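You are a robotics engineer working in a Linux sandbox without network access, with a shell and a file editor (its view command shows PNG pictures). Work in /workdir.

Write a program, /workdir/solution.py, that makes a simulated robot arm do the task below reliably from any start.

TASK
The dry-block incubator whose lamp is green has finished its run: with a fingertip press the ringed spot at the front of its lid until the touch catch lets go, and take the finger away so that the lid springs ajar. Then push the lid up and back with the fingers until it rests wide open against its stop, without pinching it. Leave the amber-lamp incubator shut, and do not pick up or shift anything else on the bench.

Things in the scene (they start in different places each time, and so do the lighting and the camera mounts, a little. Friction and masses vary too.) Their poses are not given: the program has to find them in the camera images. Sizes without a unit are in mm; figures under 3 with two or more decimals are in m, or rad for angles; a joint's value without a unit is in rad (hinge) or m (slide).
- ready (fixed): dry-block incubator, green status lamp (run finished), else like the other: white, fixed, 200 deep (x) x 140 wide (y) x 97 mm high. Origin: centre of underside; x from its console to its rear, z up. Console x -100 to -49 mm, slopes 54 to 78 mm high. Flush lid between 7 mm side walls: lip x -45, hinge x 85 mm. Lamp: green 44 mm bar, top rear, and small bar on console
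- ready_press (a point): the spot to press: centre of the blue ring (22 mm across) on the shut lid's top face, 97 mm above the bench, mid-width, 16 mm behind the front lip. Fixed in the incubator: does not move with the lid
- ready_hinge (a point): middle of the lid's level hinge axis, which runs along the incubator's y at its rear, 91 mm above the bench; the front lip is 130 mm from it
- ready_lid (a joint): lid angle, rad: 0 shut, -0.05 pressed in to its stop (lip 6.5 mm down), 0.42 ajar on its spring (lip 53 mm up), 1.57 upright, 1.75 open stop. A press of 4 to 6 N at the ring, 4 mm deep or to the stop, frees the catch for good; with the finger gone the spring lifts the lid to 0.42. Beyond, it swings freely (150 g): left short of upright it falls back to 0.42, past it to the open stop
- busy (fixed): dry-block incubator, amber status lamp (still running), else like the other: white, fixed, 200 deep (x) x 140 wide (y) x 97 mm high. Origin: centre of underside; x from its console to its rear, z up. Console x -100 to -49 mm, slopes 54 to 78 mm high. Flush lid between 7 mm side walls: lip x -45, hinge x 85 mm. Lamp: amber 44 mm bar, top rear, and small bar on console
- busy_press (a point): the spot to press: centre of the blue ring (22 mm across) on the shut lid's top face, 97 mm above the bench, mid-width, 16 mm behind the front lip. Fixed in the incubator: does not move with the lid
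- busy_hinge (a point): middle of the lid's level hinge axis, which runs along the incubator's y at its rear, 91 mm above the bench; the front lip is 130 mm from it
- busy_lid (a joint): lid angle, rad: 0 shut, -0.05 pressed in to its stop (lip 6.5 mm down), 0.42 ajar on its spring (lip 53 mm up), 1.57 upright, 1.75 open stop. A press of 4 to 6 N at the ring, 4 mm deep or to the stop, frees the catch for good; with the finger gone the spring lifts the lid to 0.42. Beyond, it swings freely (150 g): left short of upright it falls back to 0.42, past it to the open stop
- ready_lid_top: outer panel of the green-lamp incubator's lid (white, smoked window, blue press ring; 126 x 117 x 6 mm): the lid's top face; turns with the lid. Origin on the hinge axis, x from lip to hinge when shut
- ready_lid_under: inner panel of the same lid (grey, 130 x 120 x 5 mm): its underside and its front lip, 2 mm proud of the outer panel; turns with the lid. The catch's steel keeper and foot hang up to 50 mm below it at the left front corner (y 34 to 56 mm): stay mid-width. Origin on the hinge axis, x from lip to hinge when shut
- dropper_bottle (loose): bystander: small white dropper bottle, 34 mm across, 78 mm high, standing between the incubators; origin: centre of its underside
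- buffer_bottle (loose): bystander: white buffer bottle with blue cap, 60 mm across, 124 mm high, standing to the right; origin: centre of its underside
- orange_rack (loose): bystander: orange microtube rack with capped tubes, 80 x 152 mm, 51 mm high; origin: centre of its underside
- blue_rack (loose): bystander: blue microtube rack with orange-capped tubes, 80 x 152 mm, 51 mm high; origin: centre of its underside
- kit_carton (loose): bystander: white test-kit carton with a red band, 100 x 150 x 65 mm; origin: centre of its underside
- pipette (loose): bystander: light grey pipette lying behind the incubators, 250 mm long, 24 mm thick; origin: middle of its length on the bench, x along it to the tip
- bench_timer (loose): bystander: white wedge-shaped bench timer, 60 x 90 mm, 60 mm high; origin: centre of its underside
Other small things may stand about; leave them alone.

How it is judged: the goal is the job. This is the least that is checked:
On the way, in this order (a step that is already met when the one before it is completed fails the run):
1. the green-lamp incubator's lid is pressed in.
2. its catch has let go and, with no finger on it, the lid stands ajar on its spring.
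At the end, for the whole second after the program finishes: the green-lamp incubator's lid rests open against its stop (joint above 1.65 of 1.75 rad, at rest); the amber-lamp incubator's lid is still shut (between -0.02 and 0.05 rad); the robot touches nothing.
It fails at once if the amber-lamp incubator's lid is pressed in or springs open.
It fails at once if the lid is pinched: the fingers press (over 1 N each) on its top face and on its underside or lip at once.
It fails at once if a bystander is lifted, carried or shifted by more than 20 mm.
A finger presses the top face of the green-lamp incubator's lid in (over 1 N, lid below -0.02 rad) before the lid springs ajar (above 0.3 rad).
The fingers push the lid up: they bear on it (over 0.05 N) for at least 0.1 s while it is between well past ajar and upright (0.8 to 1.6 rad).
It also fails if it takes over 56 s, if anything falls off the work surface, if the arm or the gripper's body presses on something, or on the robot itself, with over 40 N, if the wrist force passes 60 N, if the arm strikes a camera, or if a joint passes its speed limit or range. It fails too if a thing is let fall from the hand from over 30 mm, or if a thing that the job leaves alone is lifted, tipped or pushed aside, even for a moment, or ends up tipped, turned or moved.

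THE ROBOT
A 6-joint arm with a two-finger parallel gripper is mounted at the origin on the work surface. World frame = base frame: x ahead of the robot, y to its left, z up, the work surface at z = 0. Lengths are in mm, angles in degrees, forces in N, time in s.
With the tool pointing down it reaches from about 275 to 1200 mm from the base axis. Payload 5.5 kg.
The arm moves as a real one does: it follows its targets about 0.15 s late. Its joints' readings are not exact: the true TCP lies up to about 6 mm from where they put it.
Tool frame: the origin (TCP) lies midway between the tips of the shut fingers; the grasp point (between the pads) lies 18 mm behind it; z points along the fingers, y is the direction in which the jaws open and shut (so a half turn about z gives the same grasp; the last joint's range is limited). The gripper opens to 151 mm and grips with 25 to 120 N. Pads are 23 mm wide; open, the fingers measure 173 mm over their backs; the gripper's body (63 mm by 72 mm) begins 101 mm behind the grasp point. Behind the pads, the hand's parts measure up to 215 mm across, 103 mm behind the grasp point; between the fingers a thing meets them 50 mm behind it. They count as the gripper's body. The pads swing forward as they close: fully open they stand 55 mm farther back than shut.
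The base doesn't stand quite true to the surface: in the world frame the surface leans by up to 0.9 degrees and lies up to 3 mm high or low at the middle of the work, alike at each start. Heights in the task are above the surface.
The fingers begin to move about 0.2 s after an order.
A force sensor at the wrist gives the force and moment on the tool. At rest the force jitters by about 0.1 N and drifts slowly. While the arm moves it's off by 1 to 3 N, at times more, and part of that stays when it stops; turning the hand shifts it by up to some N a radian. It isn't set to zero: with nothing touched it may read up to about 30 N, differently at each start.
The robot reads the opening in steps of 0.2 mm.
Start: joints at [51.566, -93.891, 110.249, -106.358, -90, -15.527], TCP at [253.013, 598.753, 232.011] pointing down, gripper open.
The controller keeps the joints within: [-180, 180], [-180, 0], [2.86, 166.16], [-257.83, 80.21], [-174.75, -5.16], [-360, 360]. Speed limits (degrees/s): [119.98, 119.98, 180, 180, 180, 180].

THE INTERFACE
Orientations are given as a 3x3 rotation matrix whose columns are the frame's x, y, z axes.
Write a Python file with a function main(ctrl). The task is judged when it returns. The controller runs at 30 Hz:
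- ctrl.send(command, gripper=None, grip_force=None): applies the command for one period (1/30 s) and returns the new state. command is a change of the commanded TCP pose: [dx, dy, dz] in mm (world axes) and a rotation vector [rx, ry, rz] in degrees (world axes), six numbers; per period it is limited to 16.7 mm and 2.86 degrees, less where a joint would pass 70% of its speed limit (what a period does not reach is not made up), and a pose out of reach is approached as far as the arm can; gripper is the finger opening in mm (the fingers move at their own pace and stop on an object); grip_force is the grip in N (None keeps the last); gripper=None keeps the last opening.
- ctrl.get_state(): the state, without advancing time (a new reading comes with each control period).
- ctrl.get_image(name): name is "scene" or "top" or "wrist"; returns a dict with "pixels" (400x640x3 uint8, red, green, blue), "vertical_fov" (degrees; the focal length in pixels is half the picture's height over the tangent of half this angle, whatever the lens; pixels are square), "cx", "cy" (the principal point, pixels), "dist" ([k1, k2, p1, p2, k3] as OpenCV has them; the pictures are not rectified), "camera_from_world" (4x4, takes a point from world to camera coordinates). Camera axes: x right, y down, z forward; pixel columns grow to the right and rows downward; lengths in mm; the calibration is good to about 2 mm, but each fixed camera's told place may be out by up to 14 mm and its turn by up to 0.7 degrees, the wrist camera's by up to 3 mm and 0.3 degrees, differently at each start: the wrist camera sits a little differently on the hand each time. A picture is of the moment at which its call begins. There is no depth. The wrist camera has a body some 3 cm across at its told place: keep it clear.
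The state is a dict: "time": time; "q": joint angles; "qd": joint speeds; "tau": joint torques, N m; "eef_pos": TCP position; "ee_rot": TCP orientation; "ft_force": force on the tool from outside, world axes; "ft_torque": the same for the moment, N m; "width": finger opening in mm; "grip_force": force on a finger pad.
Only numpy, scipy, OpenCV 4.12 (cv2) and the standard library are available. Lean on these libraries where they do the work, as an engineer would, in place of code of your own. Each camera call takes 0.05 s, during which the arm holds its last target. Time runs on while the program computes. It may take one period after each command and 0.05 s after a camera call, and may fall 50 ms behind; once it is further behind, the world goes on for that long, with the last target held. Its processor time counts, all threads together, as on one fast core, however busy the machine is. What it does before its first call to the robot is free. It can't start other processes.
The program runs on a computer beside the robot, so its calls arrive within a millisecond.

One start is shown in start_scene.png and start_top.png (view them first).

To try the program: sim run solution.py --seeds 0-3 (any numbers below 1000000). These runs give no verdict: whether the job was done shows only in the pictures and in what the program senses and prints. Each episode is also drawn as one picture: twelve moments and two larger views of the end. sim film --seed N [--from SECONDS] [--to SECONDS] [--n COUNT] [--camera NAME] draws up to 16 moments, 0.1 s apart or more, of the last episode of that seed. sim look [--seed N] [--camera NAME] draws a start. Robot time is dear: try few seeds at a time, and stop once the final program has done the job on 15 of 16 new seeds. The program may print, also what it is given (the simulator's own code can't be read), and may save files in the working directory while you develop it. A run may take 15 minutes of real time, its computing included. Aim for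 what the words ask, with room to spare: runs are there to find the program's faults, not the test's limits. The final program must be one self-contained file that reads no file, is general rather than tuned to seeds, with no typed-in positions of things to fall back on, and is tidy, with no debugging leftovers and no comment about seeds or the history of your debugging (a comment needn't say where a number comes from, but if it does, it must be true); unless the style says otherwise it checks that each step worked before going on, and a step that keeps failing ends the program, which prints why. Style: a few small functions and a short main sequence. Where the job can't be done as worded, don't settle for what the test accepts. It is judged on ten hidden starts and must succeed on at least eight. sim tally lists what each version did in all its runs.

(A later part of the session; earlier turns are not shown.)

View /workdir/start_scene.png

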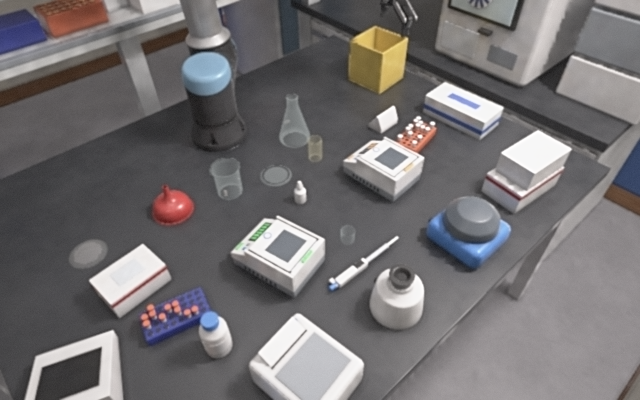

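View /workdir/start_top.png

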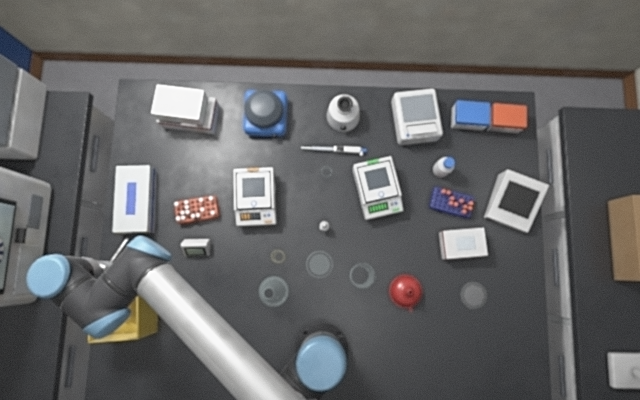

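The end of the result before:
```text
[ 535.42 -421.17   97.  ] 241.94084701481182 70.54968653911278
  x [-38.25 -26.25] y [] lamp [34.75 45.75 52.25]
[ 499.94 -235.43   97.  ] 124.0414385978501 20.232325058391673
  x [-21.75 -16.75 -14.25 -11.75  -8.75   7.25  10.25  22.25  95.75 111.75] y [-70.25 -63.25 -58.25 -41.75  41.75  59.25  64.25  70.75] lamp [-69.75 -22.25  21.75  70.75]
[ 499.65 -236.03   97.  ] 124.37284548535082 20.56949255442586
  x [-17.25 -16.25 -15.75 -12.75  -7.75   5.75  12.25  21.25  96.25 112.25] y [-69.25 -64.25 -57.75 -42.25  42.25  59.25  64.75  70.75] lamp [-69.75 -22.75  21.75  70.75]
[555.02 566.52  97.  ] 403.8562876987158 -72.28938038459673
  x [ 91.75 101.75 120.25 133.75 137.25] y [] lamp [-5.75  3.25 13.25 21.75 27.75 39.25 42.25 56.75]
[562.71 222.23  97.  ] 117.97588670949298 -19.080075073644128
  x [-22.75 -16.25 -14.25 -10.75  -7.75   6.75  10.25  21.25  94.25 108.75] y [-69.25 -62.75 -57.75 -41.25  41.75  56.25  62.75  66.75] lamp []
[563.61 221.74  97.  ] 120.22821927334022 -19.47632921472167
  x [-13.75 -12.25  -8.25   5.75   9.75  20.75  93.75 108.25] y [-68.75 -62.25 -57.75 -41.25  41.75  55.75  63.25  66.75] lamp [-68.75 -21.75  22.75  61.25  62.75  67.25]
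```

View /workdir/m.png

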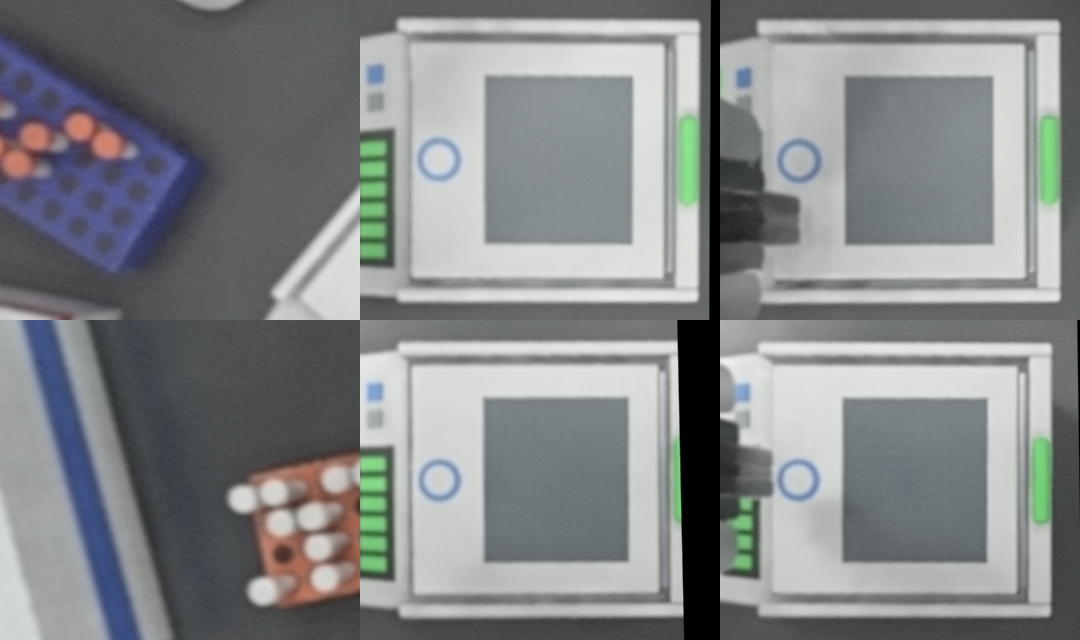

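```bash
cd /workdir; cat > solution.py <<'E'
"""Open the green-lamp incubator: press its touch catch, then push the lid wide open.

Lengths are in mm, angles in rad, forces in N; poses are 4x4 matrices. The "hinge"
frame lies in the middle of the lid's hinge axis, x to the incubator's rear, z up.
"""
import cv2
import numpy as np
from scipy.spatial.transform import Rotation

RATE = 30
ATTEMPTS = 2

# The incubator, in the hinge frame with the lid shut.
HINGE_HEIGHT = 91.0
RING = np.array([-114.0, 0.0, 6.0])
LAMP = np.array([8.0, 0.0, 6.0])
LIP = np.array([-130.0, 0.0, -5.0])        # lower edge of the lid's front lip
FACE = np.array([-126.0, -55.0, 6.0])      # corner of the patch of lid that is matched
PRESS_TRAVEL = 5.5                         # how far the ring sinks to its stop
AJAR, OPEN = 0.42, 1.75

# The hand.
PAD_HALF_WIDTH = 11.5
TILT = np.radians(25)      # forward lean for the push; more folds the arm onto its base
HOOK_DEPTH = 20.0          # how far the fingertips reach past the lip
ENTRY = 0.31               # the fingers go in where the lip would be at this lid angle
PAST_UPRIGHT = 1.64

PRESS_FORCE, STOP_FORCE, BUMP_FORCE = 10.0, 3.5, 15.0
MIN_MATCH = 0.7


class StepFailed(Exception):
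    pass


def pose(position=(0, 0, 0), yaw=0.0, pitch=0.0, roll=0.0):
    matrix = np.eye(4)
    matrix[:3, :3] = Rotation.from_euler("ZYX", [yaw, pitch, roll]).as_matrix()
    matrix[:3, 3] = position
    return matrix


def apply(frame, point):
    return frame[:3, :3] @ point + frame[:3, 3]


# ---- Seeing ----

def take_picture(ctrl, camera):
    """Return the undistorted picture and its 3x4 projection matrix."""
    image = ctrl.get_image(camera)
    pixels = np.asarray(image["pixels"], np.uint8)
    focal = len(pixels) / 2 / np.tan(np.radians(image["vertical_fov"]) / 2)
    k = np.array([[focal, 0, image["cx"]], [0, focal, image["cy"]], [0, 0, 1]])
    return (cv2.undistort(pixels, k, np.asarray(image["dist"], float)),
            k @ np.asarray(image["camera_from_world"])[:3])


def green_spots(picture, height):
    """World positions of the green patches in a picture, taken to lie at this height."""
    pixels, projection = picture
    red, green, blue = cv2.split(pixels.astype(np.int16))
    mask = (green - np.maximum(red, blue) > 20).astype(np.uint8)
    _, _, stats, centres = cv2.connectedComponentsWithStats(mask)
    to_plane = np.linalg.inv((projection @ pose((0, 0, height)))[:, [0, 1, 3]])
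    spots = [to_plane @ (*centre, 1) for centre in centres[1:][stats[1:, cv2.CC_STAT_AREA] >= 12]]
    return [np.array([x / w, y / w, height]) for x, y, w in spots]


def draw_lid():
    """The lid's top face in red light at 1 mm per pixel: white, with dark window and ring."""
    y, x = np.mgrid[:111, :121] + FACE[1::-1, None, None]
    window = (abs(x + 55) <= 36) & (abs(y) <= 41)
    ring = abs(np.hypot(x - RING[0], y) - 9.5) <= 1.5
    return cv2.GaussianBlur(np.float32(~(window | ring)), (0, 0), 1.5)


LID_TEMPLATE = draw_lid()


def match_lid(picture, lid, margin):
    """Seek the lid's face within `margin` of the pose `lid`; return the score and its pose."""
    pixels, projection = picture
    corner = lid @ pose(FACE - (margin, margin, 0))
    size = tuple(n + 2 * margin for n in LID_TEMPLATE.shape[::-1])
    patch = cv2.warpPerspective(pixels, (projection @ corner)[:, [0, 1, 3]], size,
                                flags=cv2.INTER_LINEAR | cv2.WARP_INVERSE_MAP)
    scores = cv2.matchTemplate(np.float32(patch[..., 0]), LID_TEMPLATE, cv2.TM_CCOEFF_NORMED)
    _, score, _, (x, y) = cv2.minMaxLoc(scores)
    return score, lid @ pose((x - margin, y - margin, 0))


def best_lid(picture, guesses, margin):
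    return max((match_lid(picture, guess, margin) for guess in guesses),
               key=lambda match: match[0], default=(0.0, None))


def lamp_visible(picture, hinge):
    lamp = apply(hinge, LAMP)
    return any(np.linalg.norm(spot - lamp) < 15 for spot in green_spots(picture, lamp[2]))


def lid_angle(picture, hinge):
    """The angle of a shut or ajar lid; None if its top face is not in sight."""
    angles = np.arange(-0.06, 0.7, 0.03)
    scores = [match_lid(picture, hinge @ pose(pitch=angle), 3)[0] for angle in angles]
    return angles[np.argmax(scores)] if max(scores) > MIN_MATCH else None


# ---- Moving ----

def tool_pose(ctrl):
    state = ctrl.get_state()
    matrix = pose(state["eef_pos"])
    matrix[:3, :3] = state["ee_rot"]
    return matrix


def difference(start, end):
    """The command (mm and degrees) that leads from one pose to another."""
    turn = Rotation.from_matrix(end[:3, :3] @ start[:3, :3].T)
    return np.r_[end[:3, 3] - start[:3, 3], turn.as_rotvec(degrees=True)]


def settle(ctrl):
    """Let the arm catch up with its target; return the force it then reads."""
    forces = [ctrl.send(np.zeros(6))["ft_force"] for _ in range(12)]
    return np.mean(forces[-4:], axis=0)


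def ease(seconds):
    return (1 - np.cos(np.linspace(0, np.pi, int(seconds * RATE) + 1))) / 2


def follow(ctrl, commands, goal, force_limit=BUMP_FORCE):
    """Send the commands with the fingers shut; back off and give up on a bump."""
    rest = np.array(ctrl.get_state()["ft_force"])
    for sent, command in enumerate(commands, 1):
        if np.linalg.norm(ctrl.send(command, gripper=0)["ft_force"] - rest) > force_limit:
            for undone in commands[:sent][::-1][:RATE // 2]:
                ctrl.send(-undone)
            raise StepFailed("the hand met something in its way")
    settle(ctrl)
    if np.abs(difference(tool_pose(ctrl), goal)).max() > 3:
        raise StepFailed("the arm did not reach its target")


def move(ctrl, goal, speed=150.0):
    step = difference(tool_pose(ctrl), goal)
    seconds = 0.4 + max(np.linalg.norm(step[:3]) / speed, np.linalg.norm(step[3:]) / 35)
    follow(ctrl, np.outer(np.diff(ease(seconds)), step), goal, force_limit=BUMP_FORCE)


def feel(ctrl, direction, force, reach):
    """Creep along `direction`, slowing on contact, until `force` pushes back."""
    rest, felt, travelled = settle(ctrl), 0.0, 0.0
    while felt < force:
        if travelled > reach:
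            raise StepFailed("the fingers did not meet the lid where it should be")
        step = (10.0 if felt < 1.5 else 4.0) / RATE
        state = ctrl.send(np.r_[step * direction, 0, 0, 0])
        felt = (rest - state["ft_force"]) @ direction
        travelled += step
    settle(ctrl)


def over_ring(hinge, height, forward=0.0):
    """The hand pointing down above the ring, its camera to the incubator's rear."""
    return hinge @ pose(RING + (forward, 0, height), roll=np.pi)


def under_lid(hinge, angle, back=0.0):
    """The leaning hand bearing the lid at `angle`, or drawn `back` along its fingers.

    A low lid rests with its lip on the fingers' sides; once it is steeper than the
    fingers, their tips push on its underside.
    """
    lip = apply(pose(pitch=angle), LIP)
    tip_edge = lip + apply(pose(pitch=max(angle, np.pi / 2 - TILT)), (HOOK_DEPTH, 0, 0))
    return hinge @ pose(tip_edge, pitch=-TILT, roll=np.pi) @ pose((-PAD_HALF_WIDTH, 0, -back))


# ---- The steps ----

def find_incubator(ctrl):
    """Rough hinge pose from a fixed camera: the lid that has a green lamp behind it."""
    for camera in ("top", "scene"):
        picture = take_picture(ctrl, camera)
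        guesses = [pose(spot, yaw) @ pose(-LAMP)
                   for spot in green_spots(picture, HINGE_HEIGHT + LAMP[2])
                   for yaw in np.radians(np.arange(-60, 61, 4))]
        score, hinge = best_lid(picture, guesses, 6)
        if score > MIN_MATCH:
            return hinge
    raise StepFailed("found no incubator with a green lamp")


def locate_lid(ctrl, hinge):
    """Refine the hinge pose with the wrist camera, which ends up straight above the window."""
    for height, margin, turns in ((150, 45, np.arange(-10, 11, 2)), (100, 12, np.arange(-3, 3.1, 0.5))):
        move(ctrl, over_ring(hinge, height, forward=-30), speed=250)
        picture = take_picture(ctrl, "wrist")
        score, hinge = best_lid(picture, [hinge @ pose(yaw=t) for t in np.radians(turns)], margin)
        if score < MIN_MATCH or not lamp_visible(picture, hinge):
            raise StepFailed("the wrist camera does not see a shut lid with a green lamp")
    return hinge


def release_catch(ctrl, hinge):
    """Press the ring and let the lid spring ajar; return the hinge pose at its felt height."""
    for attempt in range(ATTEMPTS):
        move(ctrl, over_ring(hinge, 60))
        move(ctrl, over_ring(hinge, 18))
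        feel(ctrl, -hinge[:3, 2], PRESS_FORCE + 4 * attempt, reach=42)
        rise = tool_pose(ctrl)[2, 3] + PRESS_TRAVEL - apply(hinge, RING)[2]
        hinge = pose((0, 0, rise)) @ hinge
        move(ctrl, over_ring(hinge, 80), speed=80)
        move(ctrl, under_lid(hinge, ENTRY, back=85))
        angle = lid_angle(take_picture(ctrl, "wrist"), hinge)
        if angle is None:
            raise StepFailed("lost sight of the lid after the press")
        if abs(angle - AJAR) < 0.12:
            return hinge
        if angle > 0.12:
            raise StepFailed(f"the lid stands at {angle:.2f} rad, neither shut nor ajar")
    raise StepFailed("the catch does not let go")


def push_open(ctrl, hinge):
    """Swing the lid past upright, follow it to its stop and take the hand away."""
    arc = [under_lid(hinge, ENTRY + part * (PAST_UPRIGHT - ENTRY)) for part in ease(4.0)]
    for _ in range(ATTEMPTS):
        move(ctrl, under_lid(hinge, ENTRY, back=85))
        move(ctrl, arc[0], speed=80)
        follow(ctrl, [difference(*pair) for pair in zip(arc, arc[1:])], arc[-1])
        feel(ctrl, (hinge @ pose(pitch=OPEN))[:3, 2], STOP_FORCE, reach=25)
        move(ctrl, under_lid(hinge, PAST_UPRIGHT, back=40), speed=80)
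        move(ctrl, hinge @ pose((-140, 0, 150), pitch=-TILT, roll=np.pi))
        picture = take_picture(ctrl, "wrist")
        # An open lid turns its top face away and hides the lamp.
        if lid_angle(picture, hinge) is None and not lamp_visible(picture, hinge):
            return
    raise StepFailed("the lid does not stay open")


def main(ctrl):
    try:
        hinge = find_incubator(ctrl)
        hinge = locate_lid(ctrl, hinge)
        hinge = release_catch(ctrl, hinge)
        push_open(ctrl, hinge)
        print("Done: the lid rests open against its stop.")
    except StepFailed as failure:
        print(f"Stopped: {failure}.")
E
cat > t3.py <<'E'
import cv2,numpy as np,pickle,glob,time
import solution as S
im0=pickle.load(open('d/p0.pkl','rb'))['top'][0]
class C:
    def get_image(s,n): return s.im
c=C()
for f in open('looks.txt').read().split():
    c.im=dict(im0,pixels=cv2.imread(f)[...,::-1].copy());t=time.process_time()
    p=S.take_picture(c,'top');r=[]
    for spot in S.green_spots(p,97):
        r.append(S.best_lid(p,[S.pose(spot,y)@S.pose(-S.LAMP) for y in np.radians(np.arange(-60,61,4))],6))
    r.sort(key=lambda x:-x[0]);h=r[0][1]
    print(np.round([x[0] for x in r],2),S.apply(h,S.RING).round(),np.degrees(np.arctan2(h[1,0],h[0,0])).round(),round(time.process_time()-t,2))
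for f in sorted(glob.glob('d/h*.pkl')):
    o=pickle.load(open(f,'rb'));c.im=o[0][0];h=S.find_incubator(c)
    for im,s in o[1:3]+o[4:]:
        c.im=im;p=S.take_picture(c,'w');sc,h2=S.best_lid(p,[h@S.pose(yaw=t) for t in np.radians(np.arange(-10,10,.5))],45)
        print(sc,S.apply(h2,S.RING),np.degrees(np.arctan2(h2[1,0],h2[0,0])),S.lamp_visible(p,h2),S.lid_angle(p,h2))
E
python3 t3.py
cat > hook.py <<'E'

# ---- dev logging
import pickle as _pk
_main=main
def main(ctrl):
    L=dict(s=[],im=[],ev=[])
    class W:
        def send(s,*a,**k):
            r=ctrl.send(*a,**k);L['s'].append(r);return r
        def get_state(s): return ctrl.get_state()
        def get_image(s,n):
            i=ctrl.get_image(n);L['im'].append((n,i));return i
    g=globals();np.set_printoptions(precision=1,suppress=True)
    def wrap(n):
        f=g[n]
        def w(*a,**k):
            i0=len(L['s']);r=f(*a,**k);t=ctrl.get_state()['time'];L['ev'].append((n,i0,len(L['s'])))
            if n=='best_lid': print(f'{t:.1f} match {r[0]:.2f}',apply(r[1],RING),round(np.degrees(np.arctan2(r[1][1,0],r[1][0,0])),1))
            elif n in('feel','follow'):
                F=np.array([s['ft_force'] for s in L['s'][i0:]]);P=L['s'][-1]['eef_pos']-L['s'][i0]['eef_pos']
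                if n=='feel' or isinstance(a[1],list): print(f'{t:.1f} {n} travel {np.linalg.norm(P):.1f} Fmax {np.linalg.norm(F-F[0],axis=1).max():.1f}')
            elif n=='release_catch': print('  ring z',round(apply(r,RING)[2],1))
            else: print(f'{t:.1f}',n,r)
            return r
        g[n]=w
    for n in('best_lid','feel','follow','lid_angle','release_catch'): wrap(n)
    _main(W())
    import os
    _pk.dump(L,open('d/log_%03d.pkl'%len([f for f in os.listdir('d') if f.startswith('log')]),'wb'))
E
```

```text
[0.97 0.38] [581. 213.  97.] -20.0 0.07
[0.96 0.32] [477. 231.  97.] -24.0 0.07
[0.97 0.37 0.2 ] [ 490. -213.   97.] -16.0 0.1
[0.98 0.37 0.29] [ 476. -127.   97.] -12.0 0.1
[0.98 0.38 0.25] [ 533. -187.   97.] 16.0 0.1
[0.98 0.39 0.25] [549. 272.  97.] -24.0 0.1
[0.98 0.39 0.3 ] [ 508. -265.   97.] -8.0 0.1
[0.98 0.3  0.21] [552. 176.  97.] -8.0 0.1
[0.97 0.28] [ 565. -188.   97.] -20.0 0.07
[0.98 0.36 0.32] [ 482. -140.   97.] -20.0 0.1
[0.97 0.34] [ 506. -236.   97.] 0.0 0.07
[0.98 0.42 0.34] [526. 278.  97.] -20.0 0.1
[0.98 0.44 0.33] [ 506. -146.   97.] 8.0 0.1
[0.98 0.45 0.35] [555. 258.  97.] -20.0 0.1
[0.98 0.36 0.24] [ 503. -200.   97.] -4.0 0.1
[0.97 0.4 ] [496. 168.  97.] -4.0 0.07
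[0.98 0.37] [521. 185.  97.] 8.0 0.07
[0.97 0.49 0.41] [ 562. -162.   97.] -12.0 0.1
[0.98 0.47 0.39] [536. 282.  97.] -24.0 0.1
[0.98 0.34 0.33] [467. 225.  97.] -12.0 0.1
[0.98 0.3  0.2 ] [472. 228.  97.] 4.0 0.1
[0.95 0.33] [ 502. -236.   97.] -4.0 0.07
[0.98 0.35 0.27] [ 547. -121.   97.] -8.0 0.1
[0.98 0.36 0.29] [ 528. -222.   97.] -12.0 0.1
[0.98 0.35 0.21] [474. 281.  97.] 4.0 0.1
[0.98 0.34] [ 468. -278.   97.] 20.0 0.07
[0.98 0.43 0.34] [493. 245.  97.] -8.0 0.1
[0.98 0.31 0.22] [ 485. -223.   97.] 8.0 0.1
[0.98 0.43 0.31] [535. 182.  97.] 4.0 0.1
[0.97 0.37 0.25] [ 516. -139.   97.] -8.0 0.1
[0.98 0.29 0.27] [ 517. -141.   97.] -20.0 0.1
[0.98 0.4  0.3 ] [572. 270.  97.] 12.0 0.1
[0.98 0.43 0.33] [560. 235.  97.] 8.0 0.1
[0.98 0.39 0.31] [534. 170.  97.] 12.0 0.1
[0.97 0.43 0.32] [471. 187.  97.] 24.0 0.1
[0.97 0.3 ] [527. 221.  97.] 12.0 0.07
[0.97] [571. 173.  97.] 4.0 0.04
[0.98 0.48 0.35] [544. 273.  97.] -16.0 0.1
[0.98 0.4  0.28] [522. 231.  97.] 8.0 0.1
[0.97 0.46 0.35] [496. 235.  97.] 4.0 0.1
0.9880892634391785 [ 500.2067051  -235.48519414   97.        ] 19.999999999999996 True 0.03
0.9727374315261841 [ 499.50158462 -235.74448194   97.        ] 20.5 True 0.03
0.9921748042106628 [ 499.86468496 -234.54550152   97.        ] 19.999999999999996 True 0.0
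0.9473727345466614 [ 506.99496214 -232.94282289   97.        ] 20.5 True 0.0
0.9882621169090271 [562.2485697  222.94511809  97.        ] -19.5 True -0.03
0.977902889251709 [562.2485697  222.94511809  97.        ] -19.5 True -0.03
0.992715060710907 [560.03399219 222.77565355  97.        ] -18.999999999999996 True 0.0
0.9841111302375793 [539.683953   234.11821404  97.        ] -19.5 True 0.0
```

```bash
cd /workdir; cat solution.py hook.py > dev.py; sim run dev.py --seeds 13
```

```text
seed 13: ran (12.6 s, 0.05 s of it while the program computed)
  peaks (forces smoothed over 0.04 s; joint_speed as a share of its limit): {'wrist_N': 22.25, 'joint_speed': 0.42}
  printed:
    0.1 match 0.98 [ 496.3 -136.9   97. ] -12.0
    4.0 match 0.99 [ 480.8 -152.    97. ] -12.0
    5.0 match 0.99 [ 479.9 -151.8   97. ] -11.5
    10.9 feel travel 21.1 Fmax 22.6
    Stopped: the hand met something in its way.
seed 13 drawn, picture: /workdir/pics/film_4_13.png
1 run
```

```bash
cd /workdir; python3 -c "
import pickle,numpy as np
np.set_printoptions(precision=2,suppress=True)
L=pickle.load(open('d/log_000.pkl','rb'));print(L['ev'])
for s in L['s'][-90:]: print(round(s['time'],2),s['eef_pos'],s['ft_force']-L['s'][-100]['ft_force'])"
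```

View /workdir/pics/film_4_13.png

```text
[('best_lid', 0, 0), ('follow', 0, 115), ('best_lid', 115, 115), ('follow', 115, 145), ('best_lid', 145, 145), ('follow', 145, 178), ('follow', 178, 210), ('feel', 210, 321)]
8.33 [ 479.87 -151.77  109.03] [-0.26  0.42 -0.09]
8.37 [ 479.88 -151.77  108.7 ] [-0.19  0.35 -0.29]
8.4 [ 479.87 -151.77  108.35] [-0.19  0.29 -0.04]
8.43 [ 479.86 -151.77  108.01] [0.02 0.3  0.23]
8.47 [ 479.87 -151.77  107.69] [-0.05  0.27 -0.16]
8.5 [ 479.87 -151.77  107.35] [-0.17  0.23 -0.21]
8.53 [ 479.87 -151.77  107.03] [ 0.11  0.2  -0.18]
8.57 [ 479.87 -151.77  106.69] [0.05 0.31 0.12]
8.6 [ 479.87 -151.76  106.35] [-0.02  0.16 -0.01]
8.63 [ 479.88 -151.76  106.02] [0.13 0.13 0.25]
8.67 [ 479.88 -151.78  105.69] [ 0.29  0.16 -0.06]
8.7 [ 479.88 -151.77  105.37] [ 0.05 -0.2   0.12]
8.73 [ 479.87 -151.76  105.02] [0.17 0.24 0.11]
8.77 [ 479.87 -151.77  104.69] [ 0.1  -0.07  0.18]
8.8 [ 479.87 -151.77  104.36] [-0.33  0.1  -0.13]
8.83 [ 479.88 -151.78  104.03] [-0.09  0.04 -0.11]
8.87 [ 479.88 -151.76  103.69] [-0.13  0.15  0.09]
8.9 [ 479.88 -151.77  103.36] [-0.14 -0.    0.16]
8.93 [ 479.88 -151.77  103.02] [-0.39  0.32 -0.09]
8.97 [ 479.87 -151.77  102.68] [-0.4   0.18  0.07]
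9.0 [ 479.88 -151.77  102.36] [-0.12  0.2   0.14]
9.03 [ 479.88 -151.78  102.04] [ 0.06  0.07 -0.19]
9.07 [ 479.87 -151.77  101.69] [-0.   -0.16 -0.13]
9.1 [ 479.87 -151.76  101.35] [-0.03 -0.13 -0.15]
9.13 [ 479.87 -151.77  101.02] [-0.08  0.02  0.13]
9.17 [ 479.87 -151.77  100.69] [ 0.01  0.51 -0.07]
9.2 [ 479.87 -151.76  100.35] [-0.24  0.15 -0.21]
9.23 [ 479.87 -151.76  100.02] [-0.34  0.06  0.79]
9.27 [ 479.89 -151.81   99.74] [-1.92  0.56  3.16]
9.3 [ 479.88 -151.81   99.43] [-1.93  0.73  2.84]
9.33 [ 479.86 -151.82   99.13] [-2.04  0.72  3.03]
9.37 [ 479.85 -151.81   98.84] [-2.43  0.91  3.01]
9.4 [ 479.85 -151.82   98.61] [-2.65  1.    3.64]
9.43 [ 479.85 -151.84   98.43] [-3.05  0.68  4.45]
9.47 [ 479.84 -151.84   98.25] [-3.08  1.03  4.58]
9.5 [ 479.84 -151.84   98.1 ] [-2.98  0.84  4.34]
9.53 [ 479.81 -151.83   97.93] [-3.23  0.74  4.76]
9.57 [ 479.83 -151.83   97.81] [-3.22  0.86  4.48]
9.6 [ 479.83 -151.83   97.67] [-3.07  1.01  4.76]
9.63 [ 479.82 -151.83   97.53] [-3.38  1.19  4.74]
9.67 [ 479.82 -151.82   97.39] [-3.24  1.07  4.53]
9.7 [ 479.82 -151.83   97.25] [-3.2   0.87  4.66]
9.73 [ 479.81 -151.83   97.12] [-3.39  1.15  4.87]
9.77 [ 479.81 -151.83   96.98] [-3.41  1.13  4.77]
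9.8 [ 479.8  -151.82   96.85] [-3.58  0.96  5.04]
9.83 [ 479.81 -151.83   96.71] [-3.26  1.05  4.74]
9.87 [ 479.81 -151.83   96.58] [-3.38  0.95  4.75]
9.9 [ 479.81 -151.83   96.46] [-3.39  1.18  4.63]
9.93 [ 479.79 -151.82   96.31] [-3.5   0.94  4.82]
9.97 [ 479.79 -151.83   96.17] [-3.51  1.15  4.64]
10.0 [ 479.78 -151.82   96.03] [-3.57  1.04  4.76]
10.03 [ 479.78 -151.82   95.89] [-3.63  1.12  4.71]
10.07 [ 479.79 -151.82   95.77] [-3.69  1.25  4.7 ]
10.1 [ 479.79 -151.83   95.64] [-3.62  1.17  4.85]
10.13 [ 479.78 -151.82   95.49] [-3.55  1.    4.59]
10.17 [ 479.78 -151.82   95.36] [-3.49  1.1   4.8 ]
10.2 [ 479.78 -151.83   95.23] [-3.67  1.12  4.46]
10.23 [ 479.77 -151.83   95.1 ] [-3.42  1.18  4.67]
10.27 [ 479.78 -151.83   94.96] [-3.53  1.11  4.79]
10.3 [ 479.76 -151.83   94.82] [-3.72  1.12  4.65]
10.33 [ 479.78 -151.83   94.7 ] [-3.95  0.94  4.41]
10.37 [ 479.77 -151.82   94.56] [-3.64  0.96  4.57]
10.4 [ 479.77 -151.83   94.42] [-3.66  1.12  4.57]
10.43 [ 479.77 -151.83   94.29] [-4.32  1.22  5.83]
10.47 [ 479.78 -151.86   94.2 ] [-5.83  2.04  8.82]
10.5 [ 479.8  -151.88   94.14] [-7.06  2.62 11.44]
10.53 [ 479.8  -151.89   94.07] [-8.21  3.31 13.48]
10.57 [ 479.81 -151.92   94.01] [-9.42  4.07 15.5 ]
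10.6 [ 479.82 -151.92   93.97] [-9.92  4.08 16.93]
10.63 [ 479.83 -151.94   93.95] [-10.25   4.48  17.74]
10.67 [ 479.84 -151.94   93.94] [-10.59   4.62  18.04]
10.7 [ 479.84 -151.95   93.93] [-10.87   4.84  18.53]
10.73 [ 479.84 -151.95   93.93] [-11.04   4.82  18.4 ]
10.77 [ 479.83 -151.95   93.92] [-10.73   5.04  18.52]
10.8 [ 479.83 -151.95   93.92] [-11.24   4.91  18.37]
10.83 [ 479.84 -151.96   93.93] [-11.13   4.83  18.4 ]
10.87 [ 479.84 -151.95   93.92] [-11.48   4.86  18.73]
10.9 [ 479.83 -151.94   93.91] [-11.34   4.76  18.55]
10.93 [ 479.84 -151.95   93.92] [-11.09   4.96  18.52]
10.97 [ 479.83 -151.95   93.93] [-10.92   4.97  18.28]
11.0 [ 479.83 -151.94   93.96] [-10.28   4.7   17.15]
11.03 [ 479.82 -151.93   94.05] [-8.99  3.73 14.15]
11.07 [ 479.76 -151.85   94.19] [-6.41  2.64  8.65]
11.1 [ 479.75 -151.81   94.44] [-3.31  1.07  3.16]
11.13 [ 479.74 -151.77   94.9 ] [-2.82  0.48  3.02]
11.17 [ 479.77 -151.79   95.49] [-3.5   0.95  3.86]
11.2 [ 479.84 -151.83   95.8 ] [-3.14  1.2   3.99]
11.23 [ 479.87 -151.85   95.75] [-3.22  1.16  4.06]
11.27 [ 479.86 -151.85   95.43] [-2.94  0.85  4.15]
11.3 [ 479.85 -151.84   95.  ] [-2.9   1.02  4.02]
```

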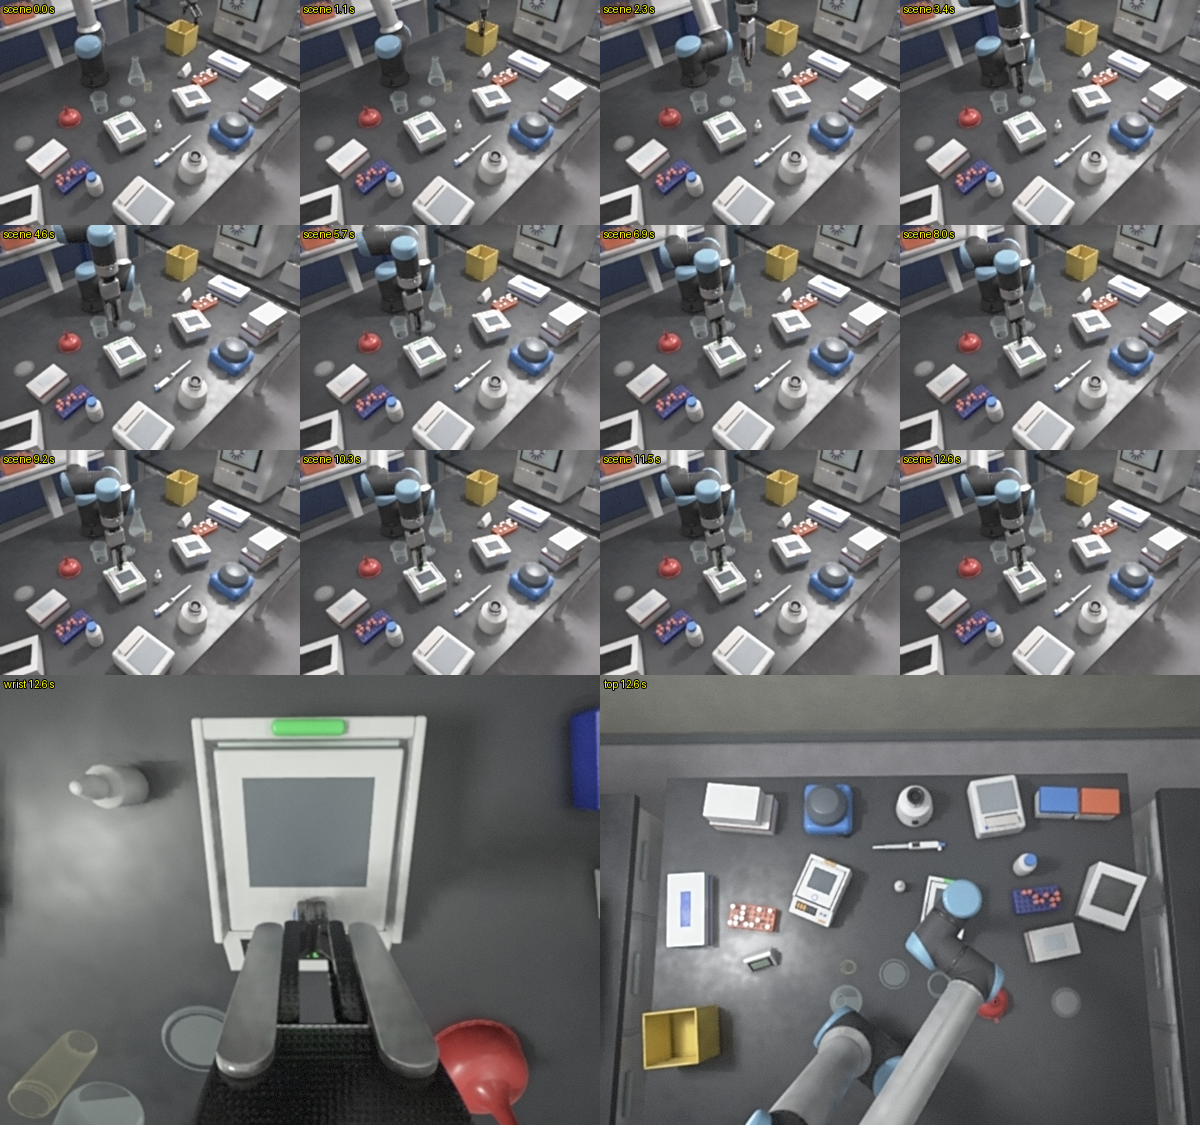

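```bash
cd /workdir; python3 - <<'E'
s=open('solution.py').read()
a=s.index('def feel');b=s.index('def over_ring')
s=s[:a]+'''def feel(ctrl, direction, force, reach):
    """Creep along `direction` until `force` pushes back, then ease off; return where that was."""
    rest, felt, travelled = settle(ctrl), 0.0, 0.0
    while felt < force:
        if travelled > reach:
            raise StepFailed("the fingers did not meet the lid where it should be")
        step = (8.0 if felt < 1.5 else 2.5) / RATE
        state = ctrl.send(np.r_[step * direction, 0, 0, 0])
        felt = (rest - state["ft_force"]) @ direction
        travelled += step
    for _ in range(8):
        ctrl.send(np.r_[-0.5 * direction, 0, 0, 0])
    settle(ctrl)
    return np.array(state["eef_pos"])


'''+s[b:]
s=s.replace('''        feel(ctrl, -hinge[:3, 2], PRESS_FORCE + 4 * attempt, reach=42)
        rise = tool_pose(ctrl)[2, 3] + PRESS_TRAVEL - apply(hinge, RING)[2]
        hinge = pose((0, 0, rise)) @ hinge
''','''        bottom = feel(ctrl, -hinge[:3, 2], PRESS_FORCE + 4 * attempt, reach=42)
        hinge = pose((0, 0, bottom[2] + PRESS_TRAVEL - apply(hinge, RING)[2])) @ hinge
''').replace('PRESS_TRAVEL = 5.5','PRESS_TRAVEL = 5.7').replace('= 10.0, 3.5, 15.0','= 9.0, 3.0, 15.0')
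s=s.replace(', force_limit=BUMP_FORCE)',')').replace('> force_limit','> BUMP_FORCE')
open('solution.py','w').write(s)
E
cat solution.py hook.py > dev.py; sim run dev.py --seeds 13
```

```text
seed 13: ran (29.82 s)
  peaks (forces smoothed over 0.04 s; joint_speed as a share of its limit): {'wrist_N': 14.1, 'joint_speed': 0.42}
  printed:
    0.1 match 0.98 [ 496.3 -136.9   97. ] -12.0
    3.9 match 0.99 [ 480.8 -152.    97. ] -12.0
    5.0 match 0.99 [ 479.9 -151.8   97. ] -11.5
    12.3 feel travel 17.3 Fmax 13.9
    15.6 lid_angle 0.42
      ring z 99.9
    22.7 follow travel 151.6 Fmax 1.6
    25.5 feel travel 10.2 Fmax 16.0
    28.5 lid_angle None
    Done: the lid rests open against its stop.
seed 13 drawn, picture: /workdir/pics/film_5_13.png
1 run
```

View /workdir/pics/film_5_13.png

```bash
cd /workdir; sim film --seed 13 --from 17.5 --to 26.5 --n 16 --camera wrist;  sim film --seed 13 --from 17.5 --to 26.5 --n 16 --camera scene; cat > pl.py <<'E'
import pickle,numpy as np,sys
np.set_printoptions(precision=1,suppress=True)
L=pickle.load(open(sys.argv[1],'rb'))
i=[e for e in L['ev'] if e[0]=='release_catch'][0][2]
for s in L['s'][i::5]: print(round(s['time'],2),s['eef_pos'],s['ft_force']-L['s'][i]['ft_force'],s['q'])
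E
python3 pl.py d/log_001.pkl
```

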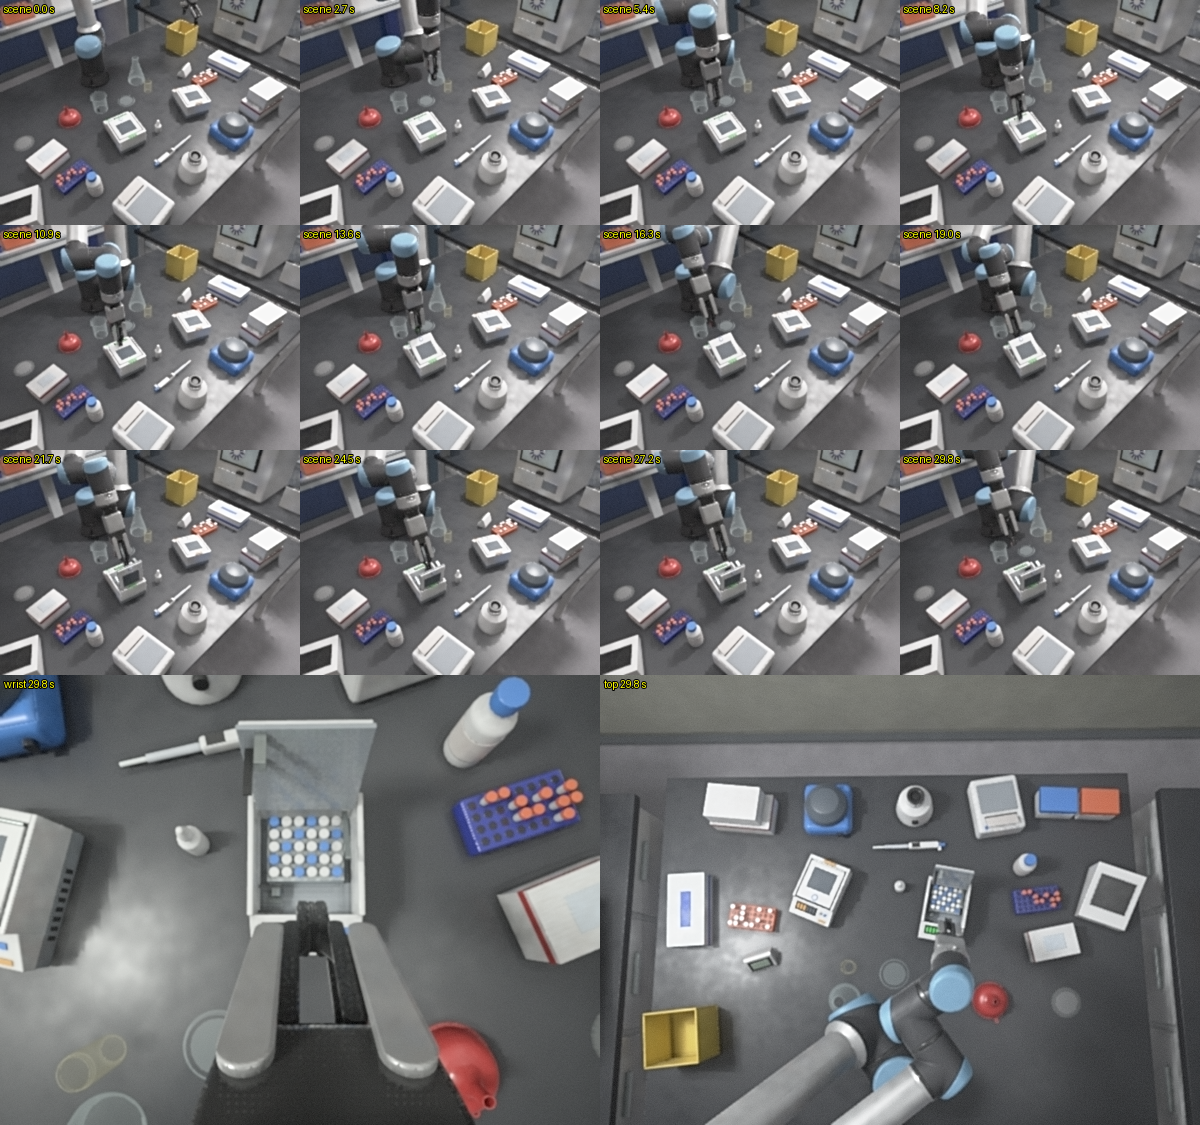

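```text
picture: /workdir/pics/part_0_13.png
picture: /workdir/pics/part_1_13.png
15.67 [ 431.6 -142.   182.8] [0. 0. 0.] [ -59.4 -137.3  146.1 -116.2  -71.7  -45.1]
15.83 [ 431.6 -141.9  182.8] [-0.2 -0.  -0.1] [ -59.4 -137.3  146.1 -116.2  -71.7  -45.1]
16.0 [ 431.6 -141.9  182.8] [-0.1  0.  -0. ] [ -59.4 -137.3  146.1 -116.2  -71.7  -45.1]
16.17 [ 431.6 -141.9  182.8] [-0.2 -0.2 -0. ] [ -59.4 -137.3  146.1 -116.2  -71.7  -45.1]
16.33 [ 431.6 -141.9  182.8] [0. 0. 0.] [ -59.4 -137.3  146.1 -116.2  -71.7  -45.1]
16.5 [ 431.6 -141.9  182.8] [-0.1 -0.1  0.3] [ -59.4 -137.3  146.1 -116.2  -71.7  -45.1]
16.67 [ 432.3 -142.1  181.6] [-0.2  0.3  0.8] [ -59.3 -137.1  146.2 -116.5  -71.8  -45. ]
16.83 [ 434.7 -142.7  176.2] [-0.7  0.2  0.3] [ -58.9 -136.4  146.6 -117.8  -71.9  -44.5]
17.0 [ 439.1 -143.6  166.7] [-0.4  0.2  0.4] [ -58.1 -135.1  147.4 -120.1  -72.1  -43.7]
17.17 [ 444.8 -144.7  154.2] [-0.5  0.1  0.6] [ -57.1 -133.3  148.3 -123.1  -72.4  -42.8]
17.33 [ 451.1 -146.   140.4] [ 0.2 -0.   0.4] [ -56.  -131.2  149.3 -126.5  -72.8  -41.7]
17.5 [ 457.1 -147.2  127.1] [-0.4 -0.2 -0.3] [ -55.1 -129.1  150.2 -129.8  -73.1  -40.8]
17.67 [ 462.1 -148.2  116.1] [-0.3  0.2 -0. ] [ -54.3 -127.1  150.9 -132.6  -73.3  -40. ]
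17.83 [ 465.3 -148.8  108.8] [-0.7 -0.3 -0.2] [ -53.8 -125.8  151.3 -134.5  -73.5  -39.5]
18.0 [ 466.6 -149.   106.1] [-0.5  0.1  0. ] [ -53.6 -125.3  151.5 -135.2  -73.5  -39.3]
18.17 [ 466.8 -149.1  105.8] [-0.4  0.1  0.1] [ -53.6 -125.2  151.5 -135.4  -73.5  -39.3]
18.33 [ 466.8 -149.1  105.8] [-0.3  0.   0.1] [ -53.6 -125.2  151.5 -135.4  -73.5  -39.3]
18.5 [ 466.9 -149.1  106.1] [-0.3  0.  -0.1] [ -53.6 -125.3  151.5 -135.3  -73.5  -39.3]
18.67 [ 467.3 -149.2  107.7] [-0.1 -0.4 -0. ] [ -53.5 -125.3  151.3 -135.1  -73.6  -39.2]
18.83 [ 468.2 -149.4  110.6] [-0.6 -0.3 -0.3] [ -53.4 -125.3  151.  -134.8  -73.6  -39.1]
19.0 [ 469.6 -149.7  114.7] [-0.3 -0.2 -0.3] [ -53.2 -125.4  150.6 -134.4  -73.7  -38.9]
19.17 [ 471.6 -150.   120. ] [-1.2  0.4 -0.7] [ -52.9 -125.4  150.  -133.9  -73.8  -38.6]
19.33 [ 474.4 -150.6  126.4] [-0.7  0.2 -0.1] [ -52.5 -125.3  149.3 -133.4  -73.9  -38.3]
19.5 [ 478.  -151.3  133.5] [-0.7  0.2 -1. ] [ -52.  -125.1  148.5 -132.9  -74.1  -37.8]
19.67 [ 482.5 -152.3  141.3] [-0.6  0.2 -0.8] [ -51.4 -124.7  147.5 -132.5  -74.3  -37.2]
19.83 [ 488.1 -153.4  149.3] [-0.9  0.1 -0.3] [ -50.7 -124.1  146.5 -132.2  -74.5  -36.5]
20.0 [ 494.6 -154.7  157.5] [-0.4  0.3 -0.5] [ -49.9 -123.4  145.4 -132.1  -74.8  -35.7]
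20.17 [ 502.1 -156.2  165.3] [-1.4 -0.2  0.1] [ -49.1 -122.5  144.3 -132.   -75.1  -34.9]
20.33 [ 510.4 -157.9  172.6] [-0.9  0.1 -0.9] [ -48.2 -121.5  143.2 -132.1  -75.4  -34. ]
20.5 [ 519.3 -159.8  179.2] [-0.2  0.3 -0.7] [ -47.2 -120.4  142.  -132.4  -75.7  -33.1]
20.67 [ 528.6 -161.7  185. ] [-0.5  0.1 -0.8] [ -46.3 -119.2  141.  -132.7  -76.   -32.2]
20.83 [ 537.1 -163.4  189.3] [-0.9  0.8 -0.6] [ -45.5 -118.1  140.  -133.1  -76.3  -31.4]
21.0 [ 545.2 -165.   192.6] [-0.5 -0.1 -0.6] [ -44.8 -117.   139.2 -133.5  -76.6  -30.7]
21.17 [ 552.9 -166.6  195.1] [-0.9  0.5 -0.2] [ -44.1 -116.   138.5 -133.9  -76.8  -30.1]
21.33 [ 560.  -168.1  196.9] [-0.2  0.4 -0.5] [ -43.5 -115.   137.8 -134.4  -77.1  -29.5]
21.5 [ 566.5 -169.4  198. ] [-0.5 -0.2 -0.1] [ -43.  -114.1  137.3 -134.8  -77.3  -29. ]
21.67 [ 572.1 -170.5  198.7] [-0.5  0.2 -0.3] [ -42.5 -113.4  136.8 -135.2  -77.4  -28.6]
21.83 [ 576.7 -171.5  199. ] [-0.1 -0.1 -0.1] [ -42.2 -112.7  136.5 -135.6  -77.5  -28.3]
22.0 [ 580.2 -172.2  199.1] [-0.2  0.1  0.2] [ -41.9 -112.3  136.2 -135.8  -77.6  -28. ]
22.17 [ 582.5 -172.6  199.1] [ 0.1 -0.1  0.1] [ -41.8 -111.9  136.  -136.   -77.7  -27.9]
22.33 [ 583.7 -172.9  199.1] [-0.2  0.1  0.2] [ -41.7 -111.8  135.9 -136.1  -77.7  -27.8]
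22.5 [ 583.9 -172.9  199.1] [-0.3 -0.1  0.1] [ -41.7 -111.7  135.9 -136.1  -77.7  -27.8]
22.67 [ 583.9 -172.9  199.1] [-0.4  0.   0.1] [ -41.7 -111.7  135.9 -136.1  -77.7  -27.8]
22.83 [ 583.9 -172.9  199.1] [-0.5 -0.   0.3] [ -41.7 -111.7  135.9 -136.1  -77.7  -27.8]
23.0 [ 583.9 -172.9  199.1] [-0.2  0.2 -0. ] [ -41.7 -111.7  135.9 -136.1  -77.7  -27.8]
23.17 [ 584.  -172.9  199.1] [-0.4  0.1  0.1] [ -41.6 -111.7  135.9 -136.1  -77.7  -27.8]
23.33 [ 584.9 -173.1  198.9] [-0.2  0.  -0.2] [ -41.6 -111.6  135.9 -136.2  -77.8  -27.7]
23.5 [ 586.2 -173.4  198.7] [-0.5 -0.1  0.4] [ -41.5 -111.4  135.8 -136.4  -77.8  -27.6]
23.67 [ 587.5 -173.7  198.4] [-0.4 -0.3 -0.1] [ -41.4 -111.2  135.7 -136.5  -77.8  -27.5]
23.83 [ 588.8 -173.9  198.2] [-0.6 -0.2  0.2] [ -41.3 -111.   135.6 -136.6  -77.9  -27.4]
24.0 [ 590.1 -174.2  198. ] [-0.4 -0.1 -0. ] [ -41.2 -110.8  135.5 -136.8  -77.9  -27.3]
24.17 [ 591.3 -174.4  197.7] [-0.9  0.1  0. ] [ -41.1 -110.6  135.5 -136.9  -77.9  -27.3]
24.33 [ 592.6 -174.7  197.5] [-0.4  0.2 -0.1] [ -41.  -110.5  135.4 -137.   -78.   -27.2]
24.5 [ 593.9 -175.   197.2] [-0.6 -0.3  0. ] [ -40.9 -110.3  135.3 -137.1  -78.   -27.1]
24.67 [ 595.2 -175.2  197. ] [-0.4 -0.1 -0.3] [ -40.9 -110.1  135.2 -137.3  -78.   -27. ]
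24.83 [ 596.5 -175.5  196.8] [-2.5  0.5  0.9] [ -40.8 -109.9  135.1 -137.4  -78.1  -26.9]
25.0 [ 596.8 -175.6  196.6] [-9.2  2.9  5.7] [ -40.7 -109.8  135.1 -137.4  -78.1  -26.9]
25.17 [ 595.2 -175.2  197. ] [-0.3 -0.1 -0.1] [ -40.9 -110.1  135.2 -137.3  -78.   -27. ]
25.33 [ 594.  -175.   197.3] [-0.4  0.2  0. ] [ -40.9 -110.3  135.3 -137.1  -78.   -27.1]
25.5 [ 593.8 -174.9  197.3] [-0.3 -0.1 -0.1] [ -41.  -110.3  135.3 -137.1  -78.   -27.1]
25.67 [ 593.6 -174.9  197.4] [-0.2 -0.1 -0.4] [ -41.  -110.3  135.3 -137.1  -78.   -27.1]
25.83 [ 591.5 -174.4  200.3] [-0.2 -0.  -0.1] [ -41.1 -110.8  135.2 -136.5  -77.9  -27.2]
26.0 [ 586.6 -173.5  207.5] [-0.3 -0.2 -0.4] [ -41.5 -111.8  135.  -135.2  -77.8  -27.6]
26.17 [ 580.  -172.1  217.1] [ 0.1  0.2 -0.4] [ -41.9 -113.2  134.8 -133.4  -77.6  -28. ]
26.33 [ 573.5 -170.9  226.6] [-0.2  0.1  0.3] [ -42.4 -114.6  134.4 -131.7  -77.5  -28.5]
26.5 [ 569.1 -170.   233.1] [-0.2  0.1  0.4] [ -42.8 -115.5  134.2 -130.5  -77.3  -28.8]
26.67 [ 567.6 -169.6  235.2] [-0.4 -0.2  0. ] [ -42.9 -115.8  134.1 -130.1  -77.3  -28.9]
26.83 [ 567.4 -169.6  235.3] [-0.5 -0.1  0. ] [ -42.9 -115.8  134.1 -130.   -77.3  -29. ]
27.0 [ 567.2 -169.5  235.3] [-0.2 -0.2 -0.2] [ -42.9 -115.8  134.1 -130.   -77.3  -29. ]
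27.17 [ 562.8 -168.7  235.7] [ 0.2 -0.2  0.5] [ -43.3 -116.4  134.4 -129.6  -77.1  -29.3]
27.33 [ 549.3 -165.9  236.7] [ 0.6 -0.3  0.9] [ -44.4 -118.4  135.2 -128.1  -76.7  -30.4]
27.5 [ 528.2 -161.7  238.4] [ 0.4 -0.3  0.2] [ -46.4 -121.6  136.3 -125.7  -76.   -32.3]
27.67 [ 503.6 -156.8  240.3] [-0.2 -0.4 -0.5] [ -48.9 -125.5  137.5 -122.3  -75.1  -34.8]
27.83 [ 480.6 -152.1  242.1] [ 0.1 -0.6  0.1] [ -51.7 -129.3  138.5 -118.7  -74.2  -37.5]
28.0 [ 463.5 -148.6  243.3] [-1.3  0.   0.5] [ -54.1 -132.3  139.1 -115.8  -73.4  -39.8]
28.17 [ 455.8 -147.   243.9] [-0.7 -0.   0.2] [ -55.3 -133.7  139.4 -114.3  -73.   -41. ]
28.33 [ 454.5 -146.7  243.9] [-0.1 -0.4 -0. ] [ -55.5 -133.9  139.4 -114.   -72.9  -41.2]
```

View /workdir/pics/part_0_13.png

View /workdir/pics/part_1_13.png

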